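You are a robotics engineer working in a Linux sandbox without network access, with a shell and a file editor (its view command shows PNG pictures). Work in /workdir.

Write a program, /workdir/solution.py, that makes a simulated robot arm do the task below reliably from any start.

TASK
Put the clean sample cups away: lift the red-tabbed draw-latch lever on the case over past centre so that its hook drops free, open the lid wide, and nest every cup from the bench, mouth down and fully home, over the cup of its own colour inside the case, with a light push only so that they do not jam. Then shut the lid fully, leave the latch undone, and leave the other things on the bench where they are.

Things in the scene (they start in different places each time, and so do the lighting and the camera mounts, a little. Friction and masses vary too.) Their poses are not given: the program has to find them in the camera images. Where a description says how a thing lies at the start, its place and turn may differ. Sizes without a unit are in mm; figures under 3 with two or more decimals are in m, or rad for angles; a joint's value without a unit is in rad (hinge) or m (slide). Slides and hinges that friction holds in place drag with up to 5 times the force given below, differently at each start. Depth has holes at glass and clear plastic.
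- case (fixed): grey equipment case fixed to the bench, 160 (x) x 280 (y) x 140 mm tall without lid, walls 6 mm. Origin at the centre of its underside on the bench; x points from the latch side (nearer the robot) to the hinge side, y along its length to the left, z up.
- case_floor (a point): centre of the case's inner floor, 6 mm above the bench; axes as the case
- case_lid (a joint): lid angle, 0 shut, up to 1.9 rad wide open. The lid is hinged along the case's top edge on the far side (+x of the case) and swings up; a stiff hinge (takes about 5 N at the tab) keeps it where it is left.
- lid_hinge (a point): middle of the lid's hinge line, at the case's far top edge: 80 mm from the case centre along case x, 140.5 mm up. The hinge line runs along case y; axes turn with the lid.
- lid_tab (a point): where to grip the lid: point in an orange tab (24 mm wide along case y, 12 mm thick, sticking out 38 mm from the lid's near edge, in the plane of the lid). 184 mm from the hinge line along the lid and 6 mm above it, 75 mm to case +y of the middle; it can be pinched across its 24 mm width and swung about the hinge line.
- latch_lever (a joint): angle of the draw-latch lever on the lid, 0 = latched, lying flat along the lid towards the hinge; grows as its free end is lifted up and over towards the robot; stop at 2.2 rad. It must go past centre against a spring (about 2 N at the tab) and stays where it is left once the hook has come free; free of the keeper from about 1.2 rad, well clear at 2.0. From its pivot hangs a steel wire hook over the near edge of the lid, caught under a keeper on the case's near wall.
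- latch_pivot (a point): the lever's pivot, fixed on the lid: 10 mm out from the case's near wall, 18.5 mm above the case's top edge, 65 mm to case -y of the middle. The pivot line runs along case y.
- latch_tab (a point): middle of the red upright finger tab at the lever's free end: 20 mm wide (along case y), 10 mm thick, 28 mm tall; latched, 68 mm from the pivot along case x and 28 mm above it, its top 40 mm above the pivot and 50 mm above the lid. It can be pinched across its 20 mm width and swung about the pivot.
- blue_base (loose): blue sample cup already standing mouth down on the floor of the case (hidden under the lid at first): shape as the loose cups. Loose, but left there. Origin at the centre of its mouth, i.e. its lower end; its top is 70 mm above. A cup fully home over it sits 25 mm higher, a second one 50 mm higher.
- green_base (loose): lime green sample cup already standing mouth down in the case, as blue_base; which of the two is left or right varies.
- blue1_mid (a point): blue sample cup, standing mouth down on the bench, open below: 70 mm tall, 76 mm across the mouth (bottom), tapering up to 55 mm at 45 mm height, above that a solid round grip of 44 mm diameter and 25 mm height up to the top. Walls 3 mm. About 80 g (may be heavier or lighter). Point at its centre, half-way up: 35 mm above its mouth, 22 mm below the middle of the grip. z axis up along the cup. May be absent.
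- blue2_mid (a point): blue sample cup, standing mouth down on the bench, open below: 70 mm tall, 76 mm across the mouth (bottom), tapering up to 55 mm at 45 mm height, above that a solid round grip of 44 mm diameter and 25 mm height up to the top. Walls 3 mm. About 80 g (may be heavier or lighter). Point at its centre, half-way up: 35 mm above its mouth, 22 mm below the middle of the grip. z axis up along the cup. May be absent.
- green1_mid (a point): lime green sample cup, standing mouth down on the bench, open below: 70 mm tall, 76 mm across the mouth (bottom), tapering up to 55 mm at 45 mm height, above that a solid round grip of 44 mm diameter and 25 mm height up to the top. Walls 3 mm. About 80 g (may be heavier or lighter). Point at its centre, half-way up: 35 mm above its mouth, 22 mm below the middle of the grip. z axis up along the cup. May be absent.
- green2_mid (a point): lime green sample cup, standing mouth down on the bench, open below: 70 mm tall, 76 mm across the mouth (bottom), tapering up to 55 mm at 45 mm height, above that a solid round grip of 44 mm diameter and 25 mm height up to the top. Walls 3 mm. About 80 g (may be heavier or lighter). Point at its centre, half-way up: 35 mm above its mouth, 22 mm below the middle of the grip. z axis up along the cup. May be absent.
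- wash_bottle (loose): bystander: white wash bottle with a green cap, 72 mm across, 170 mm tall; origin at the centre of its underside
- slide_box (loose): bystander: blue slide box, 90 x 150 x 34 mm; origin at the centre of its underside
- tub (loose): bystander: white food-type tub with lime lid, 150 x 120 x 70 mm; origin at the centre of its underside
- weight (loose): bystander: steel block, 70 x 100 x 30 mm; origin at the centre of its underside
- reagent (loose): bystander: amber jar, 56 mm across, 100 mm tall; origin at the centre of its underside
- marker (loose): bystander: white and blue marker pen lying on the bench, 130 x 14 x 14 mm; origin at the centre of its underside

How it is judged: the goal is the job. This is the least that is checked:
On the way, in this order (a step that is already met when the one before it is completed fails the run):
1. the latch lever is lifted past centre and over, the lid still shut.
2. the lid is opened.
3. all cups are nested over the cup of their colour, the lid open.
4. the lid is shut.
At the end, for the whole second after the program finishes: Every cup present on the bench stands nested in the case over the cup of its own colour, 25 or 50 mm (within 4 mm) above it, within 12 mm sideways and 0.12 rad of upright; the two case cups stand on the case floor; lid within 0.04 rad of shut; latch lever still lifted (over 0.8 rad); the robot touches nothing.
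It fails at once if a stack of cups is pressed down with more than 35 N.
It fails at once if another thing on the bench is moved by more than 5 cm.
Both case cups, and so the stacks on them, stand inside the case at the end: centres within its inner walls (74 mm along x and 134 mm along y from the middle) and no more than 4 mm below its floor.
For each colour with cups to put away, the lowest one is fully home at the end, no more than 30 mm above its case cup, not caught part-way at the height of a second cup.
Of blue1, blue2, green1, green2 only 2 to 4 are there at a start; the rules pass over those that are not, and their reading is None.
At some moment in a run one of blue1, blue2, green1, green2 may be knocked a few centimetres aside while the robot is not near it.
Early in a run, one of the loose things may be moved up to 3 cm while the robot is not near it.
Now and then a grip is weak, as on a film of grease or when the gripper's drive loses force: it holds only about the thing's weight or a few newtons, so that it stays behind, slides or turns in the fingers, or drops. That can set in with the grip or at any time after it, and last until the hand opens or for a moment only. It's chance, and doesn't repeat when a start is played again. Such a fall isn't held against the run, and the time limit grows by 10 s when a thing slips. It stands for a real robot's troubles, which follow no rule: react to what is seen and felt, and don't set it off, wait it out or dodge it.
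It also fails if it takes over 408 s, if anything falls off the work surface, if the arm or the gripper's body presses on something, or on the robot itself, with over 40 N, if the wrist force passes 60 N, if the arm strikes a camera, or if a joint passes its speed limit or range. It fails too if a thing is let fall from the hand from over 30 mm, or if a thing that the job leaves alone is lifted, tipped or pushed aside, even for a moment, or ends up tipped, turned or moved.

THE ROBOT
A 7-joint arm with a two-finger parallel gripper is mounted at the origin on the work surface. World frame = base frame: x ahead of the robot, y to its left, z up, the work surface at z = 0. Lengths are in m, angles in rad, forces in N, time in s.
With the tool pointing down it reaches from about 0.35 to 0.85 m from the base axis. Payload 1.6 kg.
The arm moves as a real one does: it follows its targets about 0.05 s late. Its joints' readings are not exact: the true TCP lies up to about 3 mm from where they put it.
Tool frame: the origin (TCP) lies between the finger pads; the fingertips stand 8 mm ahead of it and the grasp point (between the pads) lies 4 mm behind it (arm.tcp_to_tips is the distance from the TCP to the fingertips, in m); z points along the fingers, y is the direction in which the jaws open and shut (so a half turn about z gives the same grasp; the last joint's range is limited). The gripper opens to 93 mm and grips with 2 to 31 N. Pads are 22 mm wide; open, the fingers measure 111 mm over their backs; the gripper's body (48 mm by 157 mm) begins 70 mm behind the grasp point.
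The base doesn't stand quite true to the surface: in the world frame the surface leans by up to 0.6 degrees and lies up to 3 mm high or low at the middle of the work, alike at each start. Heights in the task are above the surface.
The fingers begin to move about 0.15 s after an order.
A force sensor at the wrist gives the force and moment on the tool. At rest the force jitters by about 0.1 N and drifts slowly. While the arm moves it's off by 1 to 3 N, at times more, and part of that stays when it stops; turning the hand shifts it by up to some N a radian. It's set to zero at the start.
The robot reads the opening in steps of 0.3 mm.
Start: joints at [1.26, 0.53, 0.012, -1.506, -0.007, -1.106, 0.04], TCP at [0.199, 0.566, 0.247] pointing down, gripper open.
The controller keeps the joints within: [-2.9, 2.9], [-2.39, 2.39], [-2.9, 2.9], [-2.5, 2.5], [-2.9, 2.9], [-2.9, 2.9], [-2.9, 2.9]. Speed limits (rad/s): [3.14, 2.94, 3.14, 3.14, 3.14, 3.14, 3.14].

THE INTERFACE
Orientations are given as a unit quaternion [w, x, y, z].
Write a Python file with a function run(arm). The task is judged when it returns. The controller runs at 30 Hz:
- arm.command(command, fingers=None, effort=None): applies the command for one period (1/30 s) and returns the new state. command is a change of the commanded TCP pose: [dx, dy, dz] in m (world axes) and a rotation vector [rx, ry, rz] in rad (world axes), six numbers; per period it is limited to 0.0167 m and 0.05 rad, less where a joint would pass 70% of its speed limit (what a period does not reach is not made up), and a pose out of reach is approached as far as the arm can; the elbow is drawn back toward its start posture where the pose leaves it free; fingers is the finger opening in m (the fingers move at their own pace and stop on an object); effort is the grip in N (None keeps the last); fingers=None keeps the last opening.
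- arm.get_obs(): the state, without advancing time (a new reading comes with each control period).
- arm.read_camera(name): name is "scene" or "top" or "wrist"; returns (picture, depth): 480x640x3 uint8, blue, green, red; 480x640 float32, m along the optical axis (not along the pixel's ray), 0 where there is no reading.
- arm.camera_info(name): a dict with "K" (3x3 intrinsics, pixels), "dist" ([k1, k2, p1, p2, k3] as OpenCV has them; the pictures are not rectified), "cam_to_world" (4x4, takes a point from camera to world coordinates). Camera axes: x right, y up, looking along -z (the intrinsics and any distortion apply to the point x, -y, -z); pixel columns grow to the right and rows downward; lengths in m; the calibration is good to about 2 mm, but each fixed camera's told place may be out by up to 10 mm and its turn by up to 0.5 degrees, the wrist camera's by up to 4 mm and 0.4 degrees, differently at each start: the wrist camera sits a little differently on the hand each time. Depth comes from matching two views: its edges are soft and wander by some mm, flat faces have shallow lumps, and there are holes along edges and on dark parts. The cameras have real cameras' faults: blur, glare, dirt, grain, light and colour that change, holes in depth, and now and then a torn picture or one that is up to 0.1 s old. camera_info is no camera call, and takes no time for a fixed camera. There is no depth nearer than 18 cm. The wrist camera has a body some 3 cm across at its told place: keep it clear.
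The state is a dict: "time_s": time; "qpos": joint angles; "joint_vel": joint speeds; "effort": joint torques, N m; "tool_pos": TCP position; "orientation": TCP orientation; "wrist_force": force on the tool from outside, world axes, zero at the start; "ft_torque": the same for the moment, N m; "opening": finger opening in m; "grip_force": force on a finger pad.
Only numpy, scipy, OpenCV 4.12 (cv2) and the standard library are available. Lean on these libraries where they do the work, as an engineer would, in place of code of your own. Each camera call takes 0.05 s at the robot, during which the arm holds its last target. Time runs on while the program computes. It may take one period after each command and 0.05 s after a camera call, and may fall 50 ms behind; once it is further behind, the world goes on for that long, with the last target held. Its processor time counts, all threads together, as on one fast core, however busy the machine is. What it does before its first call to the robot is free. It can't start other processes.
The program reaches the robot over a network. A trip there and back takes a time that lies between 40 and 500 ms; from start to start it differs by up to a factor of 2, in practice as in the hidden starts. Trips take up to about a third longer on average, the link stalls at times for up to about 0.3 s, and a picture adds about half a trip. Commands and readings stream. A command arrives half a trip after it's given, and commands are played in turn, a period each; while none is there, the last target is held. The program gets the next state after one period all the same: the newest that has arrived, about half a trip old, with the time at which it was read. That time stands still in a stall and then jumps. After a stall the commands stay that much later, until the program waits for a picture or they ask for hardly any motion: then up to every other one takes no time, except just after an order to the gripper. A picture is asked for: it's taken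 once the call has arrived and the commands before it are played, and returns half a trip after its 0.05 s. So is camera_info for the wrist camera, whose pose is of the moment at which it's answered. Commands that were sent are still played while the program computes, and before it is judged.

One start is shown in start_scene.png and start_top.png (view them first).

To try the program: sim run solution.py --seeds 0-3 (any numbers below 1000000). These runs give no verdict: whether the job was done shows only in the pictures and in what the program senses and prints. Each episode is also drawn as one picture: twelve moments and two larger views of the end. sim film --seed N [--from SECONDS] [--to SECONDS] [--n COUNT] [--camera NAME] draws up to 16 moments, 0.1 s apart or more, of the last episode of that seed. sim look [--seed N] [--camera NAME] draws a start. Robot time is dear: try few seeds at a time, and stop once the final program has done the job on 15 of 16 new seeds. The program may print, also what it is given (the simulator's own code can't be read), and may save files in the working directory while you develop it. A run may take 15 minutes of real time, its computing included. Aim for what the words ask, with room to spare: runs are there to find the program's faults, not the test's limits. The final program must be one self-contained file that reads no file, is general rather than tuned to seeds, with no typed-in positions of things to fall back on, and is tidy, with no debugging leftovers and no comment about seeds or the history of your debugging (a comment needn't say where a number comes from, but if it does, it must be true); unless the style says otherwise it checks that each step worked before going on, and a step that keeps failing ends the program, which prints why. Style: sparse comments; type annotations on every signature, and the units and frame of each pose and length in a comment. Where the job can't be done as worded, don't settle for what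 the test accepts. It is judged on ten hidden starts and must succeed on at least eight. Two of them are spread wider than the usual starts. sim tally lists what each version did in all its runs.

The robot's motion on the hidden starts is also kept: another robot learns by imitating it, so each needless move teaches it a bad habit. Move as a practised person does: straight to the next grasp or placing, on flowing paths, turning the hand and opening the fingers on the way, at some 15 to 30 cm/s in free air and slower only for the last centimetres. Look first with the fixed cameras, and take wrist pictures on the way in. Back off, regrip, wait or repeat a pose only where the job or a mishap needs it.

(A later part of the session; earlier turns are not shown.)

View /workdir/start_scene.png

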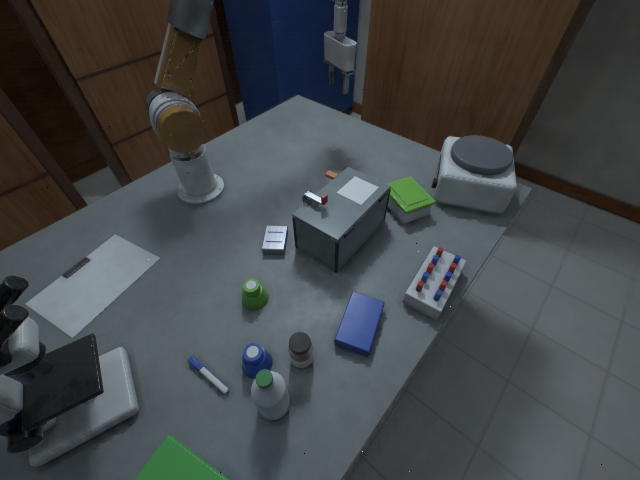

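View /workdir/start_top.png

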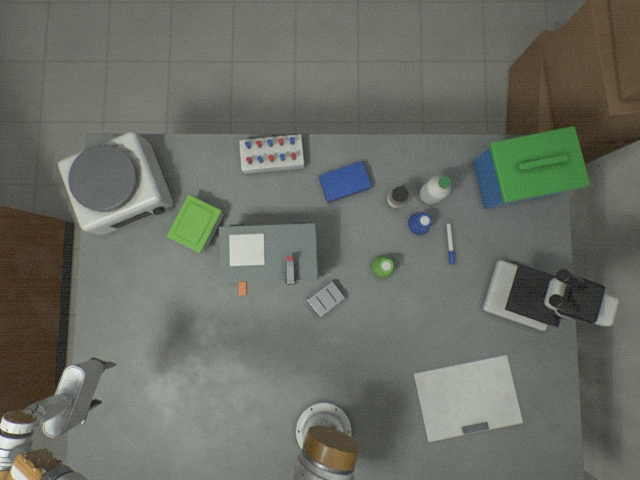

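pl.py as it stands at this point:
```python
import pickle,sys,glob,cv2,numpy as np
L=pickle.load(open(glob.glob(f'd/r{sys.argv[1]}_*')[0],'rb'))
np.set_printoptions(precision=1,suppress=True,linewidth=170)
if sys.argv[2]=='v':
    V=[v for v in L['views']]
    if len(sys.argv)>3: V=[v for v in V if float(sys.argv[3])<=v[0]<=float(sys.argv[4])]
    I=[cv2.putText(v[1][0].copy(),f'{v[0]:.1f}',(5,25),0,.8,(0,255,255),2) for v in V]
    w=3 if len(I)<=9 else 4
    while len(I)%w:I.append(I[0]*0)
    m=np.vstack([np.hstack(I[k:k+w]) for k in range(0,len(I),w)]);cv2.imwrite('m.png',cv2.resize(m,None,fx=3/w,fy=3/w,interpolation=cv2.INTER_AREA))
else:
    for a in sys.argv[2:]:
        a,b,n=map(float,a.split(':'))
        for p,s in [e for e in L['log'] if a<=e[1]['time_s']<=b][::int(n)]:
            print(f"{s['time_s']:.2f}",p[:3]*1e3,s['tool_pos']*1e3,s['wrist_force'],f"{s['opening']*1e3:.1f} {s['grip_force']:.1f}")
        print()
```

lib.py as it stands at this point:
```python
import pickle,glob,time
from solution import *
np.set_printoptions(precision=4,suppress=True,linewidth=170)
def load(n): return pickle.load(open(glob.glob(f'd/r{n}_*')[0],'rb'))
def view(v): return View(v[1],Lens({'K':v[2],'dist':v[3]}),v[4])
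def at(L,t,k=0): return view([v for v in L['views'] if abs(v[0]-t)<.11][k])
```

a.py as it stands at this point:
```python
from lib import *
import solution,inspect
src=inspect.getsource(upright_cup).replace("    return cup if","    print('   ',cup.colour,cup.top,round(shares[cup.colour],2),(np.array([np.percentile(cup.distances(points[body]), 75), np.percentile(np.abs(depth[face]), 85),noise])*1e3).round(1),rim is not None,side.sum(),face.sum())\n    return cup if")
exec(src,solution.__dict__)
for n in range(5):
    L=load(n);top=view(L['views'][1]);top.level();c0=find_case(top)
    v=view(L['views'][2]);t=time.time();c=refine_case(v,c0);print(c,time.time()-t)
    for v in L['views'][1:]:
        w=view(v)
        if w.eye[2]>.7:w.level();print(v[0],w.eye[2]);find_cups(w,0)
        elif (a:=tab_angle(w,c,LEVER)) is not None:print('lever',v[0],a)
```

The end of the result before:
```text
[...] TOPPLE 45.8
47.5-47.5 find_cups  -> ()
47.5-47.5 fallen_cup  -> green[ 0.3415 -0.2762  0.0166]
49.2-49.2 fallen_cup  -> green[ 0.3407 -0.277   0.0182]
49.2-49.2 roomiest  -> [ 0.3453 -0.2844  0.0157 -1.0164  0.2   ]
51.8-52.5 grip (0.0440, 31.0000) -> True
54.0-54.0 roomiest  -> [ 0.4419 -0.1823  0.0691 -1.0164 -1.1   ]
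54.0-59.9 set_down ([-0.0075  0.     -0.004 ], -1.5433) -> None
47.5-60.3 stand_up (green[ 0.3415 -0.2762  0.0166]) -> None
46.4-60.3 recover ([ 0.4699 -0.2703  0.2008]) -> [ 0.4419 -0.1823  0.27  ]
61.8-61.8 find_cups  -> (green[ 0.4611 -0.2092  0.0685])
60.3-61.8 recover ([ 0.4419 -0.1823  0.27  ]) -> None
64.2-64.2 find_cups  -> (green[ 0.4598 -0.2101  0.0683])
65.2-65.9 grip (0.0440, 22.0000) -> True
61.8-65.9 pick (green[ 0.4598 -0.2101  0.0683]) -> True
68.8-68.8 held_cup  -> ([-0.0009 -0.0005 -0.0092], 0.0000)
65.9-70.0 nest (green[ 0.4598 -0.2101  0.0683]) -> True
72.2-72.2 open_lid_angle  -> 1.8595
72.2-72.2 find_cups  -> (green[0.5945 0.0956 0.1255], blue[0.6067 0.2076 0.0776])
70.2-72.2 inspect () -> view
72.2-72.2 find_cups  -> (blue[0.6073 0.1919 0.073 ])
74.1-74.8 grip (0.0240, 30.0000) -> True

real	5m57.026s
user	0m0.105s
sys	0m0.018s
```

```bash
cd /workdir; python3 pl.py 12 v 24 29; cp m.png a.png; python3 pl.py 13 v 24 26.3; python3 -c "
import cv2,numpy as np
cv2.imwrite('m.png',np.vstack([cv2.imread('a.png'),cv2.imread('m.png')]))"; sim film --seed 5 --from 48 --to 63 --n 12; python3 pl.py 15 57:59:3
```

View /workdir/m.png

```text
picture: /workdir/pics/part_0_5.png
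57.03 [ 441.9 -182.3  108.2] [ 441.3 -183.1  138. ] [ 6.4 -7.8 -8.2] 43.3 30.9
57.12 [ 441.9 -182.3   93.3] [ 441.2 -182.8  135.9] [ 6.2 -7.7 -7.2] 43.3 30.9
57.23 [ 441.9 -182.3   80.6] [ 442.1 -182.4  138.6] [ 6.1 -7.4 -6.3] 43.3 30.9
57.32 [ 441.9 -182.3   73.7] [ 442.8 -182.6  140.2] [ 6.3 -8.1 -6.2] 43.3 30.9
57.42 [ 441.9 -182.3   69.9] [ 443.4 -182.8  135.3] [ 6.3 -7.7 -5.7] 43.3 30.9
57.53 [ 441.9 -182.3   67.1] [ 442.9 -182.6  118.6] [ 6.3 -7.9 -6.2] 43.3 30.9
57.63 [ 441.9 -182.3   66.2] [ 441.7 -181.8  101. ] [ 5.8 -7.8 -7.1] 43.3 30.9
57.72 [ 441.9 -182.3   66.1] [ 440.9 -181.3   87.7] [ 5.7 -7.8 -6.3] 43.9 6.0
57.82 [ 441.9 -182.3   66.1] [ 440.9 -181.3   76.2] [ 6.4 -8.  -7.4] 43.9 6.0
57.93 [ 441.9 -182.3   66.1] [ 441.3 -181.5   71.1] [ 6.  -8.6 -2.4] 43.9 6.0
58.02 [ 441.9 -182.3   66.1] [ 441.6 -182.    70.6] [ 6.7 -9.2  2.8] 43.9 6.0
58.12 [ 441.9 -182.3   66.1] [ 442.1 -182.1   69.9] [  7.1 -10.1   5.6] 43.9 6.0
58.23 [ 441.9 -182.3   66.1] [ 442.3 -182.2   69.7] [ 6.8 -9.9  6.7] 43.9 6.0
58.33 [ 441.9 -182.3   67.4] [ 442.5 -182.5   69.5] [  7.  -10.    6.1] 43.9 6.0
58.43 [ 441.9 -182.3   74.2] [ 442.6 -182.6   69.4] [ 6.7 -9.7  5.8] 43.9 6.0
58.53 [ 441.9 -182.3   88.8] [ 442.7 -182.7   69.4] [ 6.8 -9.9  6. ] 43.3 22.0
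58.60 [ 441.9 -182.3  110.9] [ 442.6 -182.6   69.4] [ 6.6 -9.7  6.3] 43.3 22.0
58.73 [ 441.9 -182.3  135.3] [ 443.3 -183.1   67.1] [ 6.2 -7.9 -6.2] 55.7 0.0
58.83 [ 441.9 -182.3  155.1] [ 442.8 -182.6   67. ] [ 6.  -8.1 -5.4] 64.9 0.0
58.93 [ 441.9 -182.3  169.9] [ 442.  -182.1   68.9] [ 6.3 -8.1 -6.2] 65.7 0.0
```

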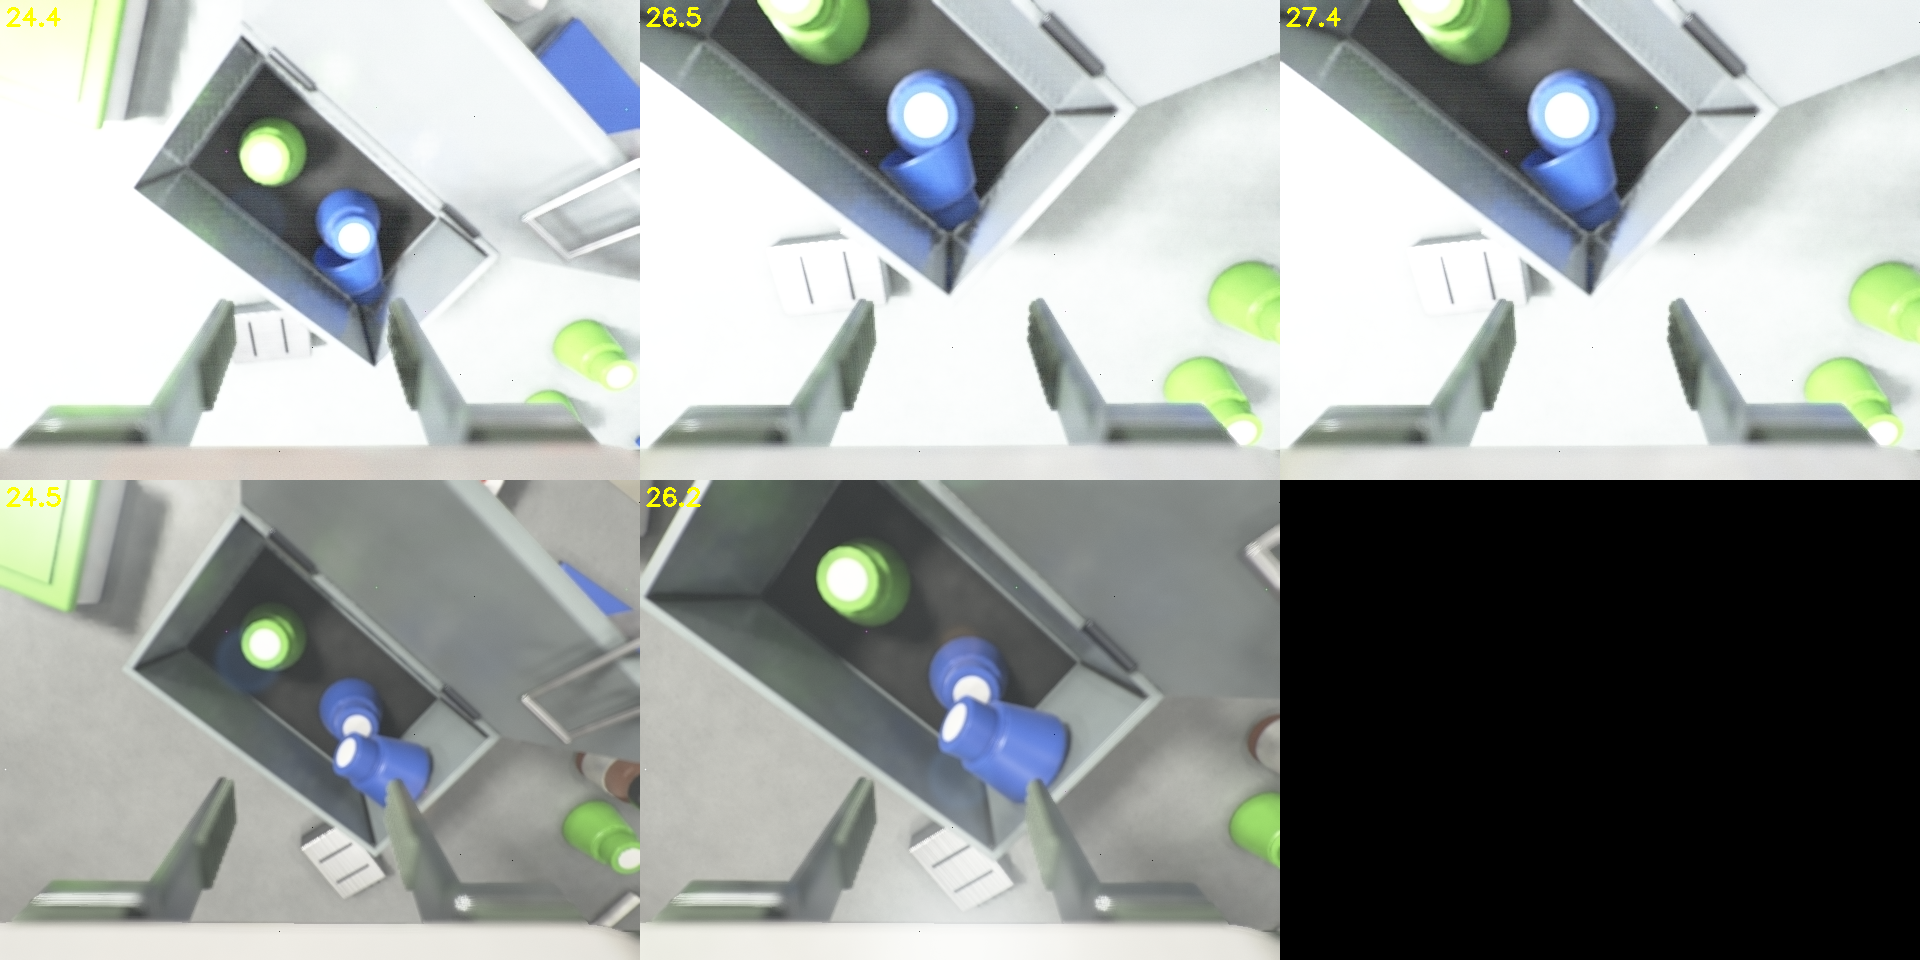

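```bash
cd /workdir; for s in $(seq 100 119); do sim look --seed $s --camera top; done | cut -d' ' -f2 > l.txt; cat > a.py <<'E'
from lib import *
I=[cv2.resize(cv2.imread(f.strip())[120:360,160:520],(384,256)) for f in open('l.txt')]
cv2.imwrite('m.png',np.vstack([np.hstack(I[k:k+5]) for k in range(0,20,5)]))
for n in (5,7):
  L=load(n)
  for v in L['views']:
    if .7<v[4][2,3]<1 or (v[4][2,3]>1 and v[0]>5):
        w=view(v);P=w.cloud()-v[5]['tool_pos'];a=v[5]['qpos'][0];P=P@Rotation.from_euler('z',a).as_matrix()
        print(n,v[4][2,3])
        for z in np.arange(.06,.4,.03):
            q=P[(abs(P[:,2]-z)<.015)&(np.hypot(P[:,0],P[:,1])<.16)]
            if len(q)>5:print(round(z,2),len(q),np.percentile(q[:,:2],[2,98],axis=0).T.ravel()*1e3)
E
python3 a.py
```

View /workdir/m.png

View /workdir/pics/part_0_5.png

```text
5 1.3237207773382555
0.12 12 [ -4.5187  64.5164 -44.1777  -6.1909]
0.15 463 [-47.2174  54.2396 -41.0284  31.2134]
0.18 170 [-50.0661  40.2381 -34.1358  36.7057]
0.21 12 [-41.1245 -15.5119  -3.4702  27.7965]
0.24 13 [-23.2117  -4.1142  -3.221   13.3315]
0.27 28 [-33.1613  23.4667  -1.6433 103.9915]
0.3 1120 [-58.4578  10.6873   3.1518 111.8941]
0.33 1645 [-122.7129    2.3686    8.4838  113.2805]
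0.36 821 [-155.4645 -100.9514   11.5182   57.8528]
5 0.791893934000349
0.06 32 [  9.5406  49.0101 -58.08   -33.9634]
0.09 189 [ 20.9316  62.5943 -66.0026 -38.4805]
0.12 360 [ -4.1098  65.2803 -66.2198 -29.8925]
0.15 829 [-34.8042  62.4914 -66.7275   9.2749]
0.18 223 [-12.1794  22.5513 -25.8829  -2.4407]
0.21 259 [ -0.9839  21.7739 -26.9963   1.8608]
0.24 320 [ -8.3822  21.6397 -25.6434  -9.8401]
0.27 421 [-19.0092  31.134  -16.9493  34.3019]
0.3 1800 [-111.0316   31.9856  -16.4215   88.1765]
0.33 987 [-152.7868    9.5118    1.833    40.8183]
7 1.305658207313421
0.09 6 [-25.4601  18.3845 -64.8405  44.4104]
0.12 12 [-22.4883  23.1484 -73.3257  29.9953]
0.15 319 [-26.051   43.6013 -72.0628  39.3237]
0.18 657 [-21.4635  37.0866 -67.4164  44.4787]
0.21 54 [-17.0093  16.2462 -20.5708  43.3376]
0.24 99 [-14.2977  16.6322 -19.6517  -4.3613]
0.27 74 [-16.613   16.9372 -16.0136  13.3041]
0.3 741 [-42.987   29.1275 -11.7772 102.1844]
0.33 2294 [-77.3464  23.9694  -6.9235 102.24  ]
0.36 1379 [-152.5478  -71.2841   -5.2608   48.8278]
0.39 267 [-159.5045 -133.245    -3.2916   38.4375]
7 0.834243202227707
0.06 18 [ -0.6531  16.9313 -56.4527 -31.0165]
0.09 81 [ -7.4396  28.5325 -80.5794 -51.4445]
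0.12 199 [ -5.1762  29.0474 -80.7929 -61.7975]
0.15 223 [-11.45    27.6647 -78.6049 -46.8796]
0.18 489 [-14.4142  28.4566 -77.3664  -3.2451]
0.21 238 [-11.215   17.6593 -25.4156   2.5024]
0.24 251 [-18.953   16.8798 -22.8421  -2.4956]
0.27 287 [-16.0055  16.0342 -19.4413  -0.5381]
0.3 567 [-80.2206  28.4965 -15.4036  49.7144]
0.33 1017 [-100.8631   23.9538  -14.897    76.6399]
```

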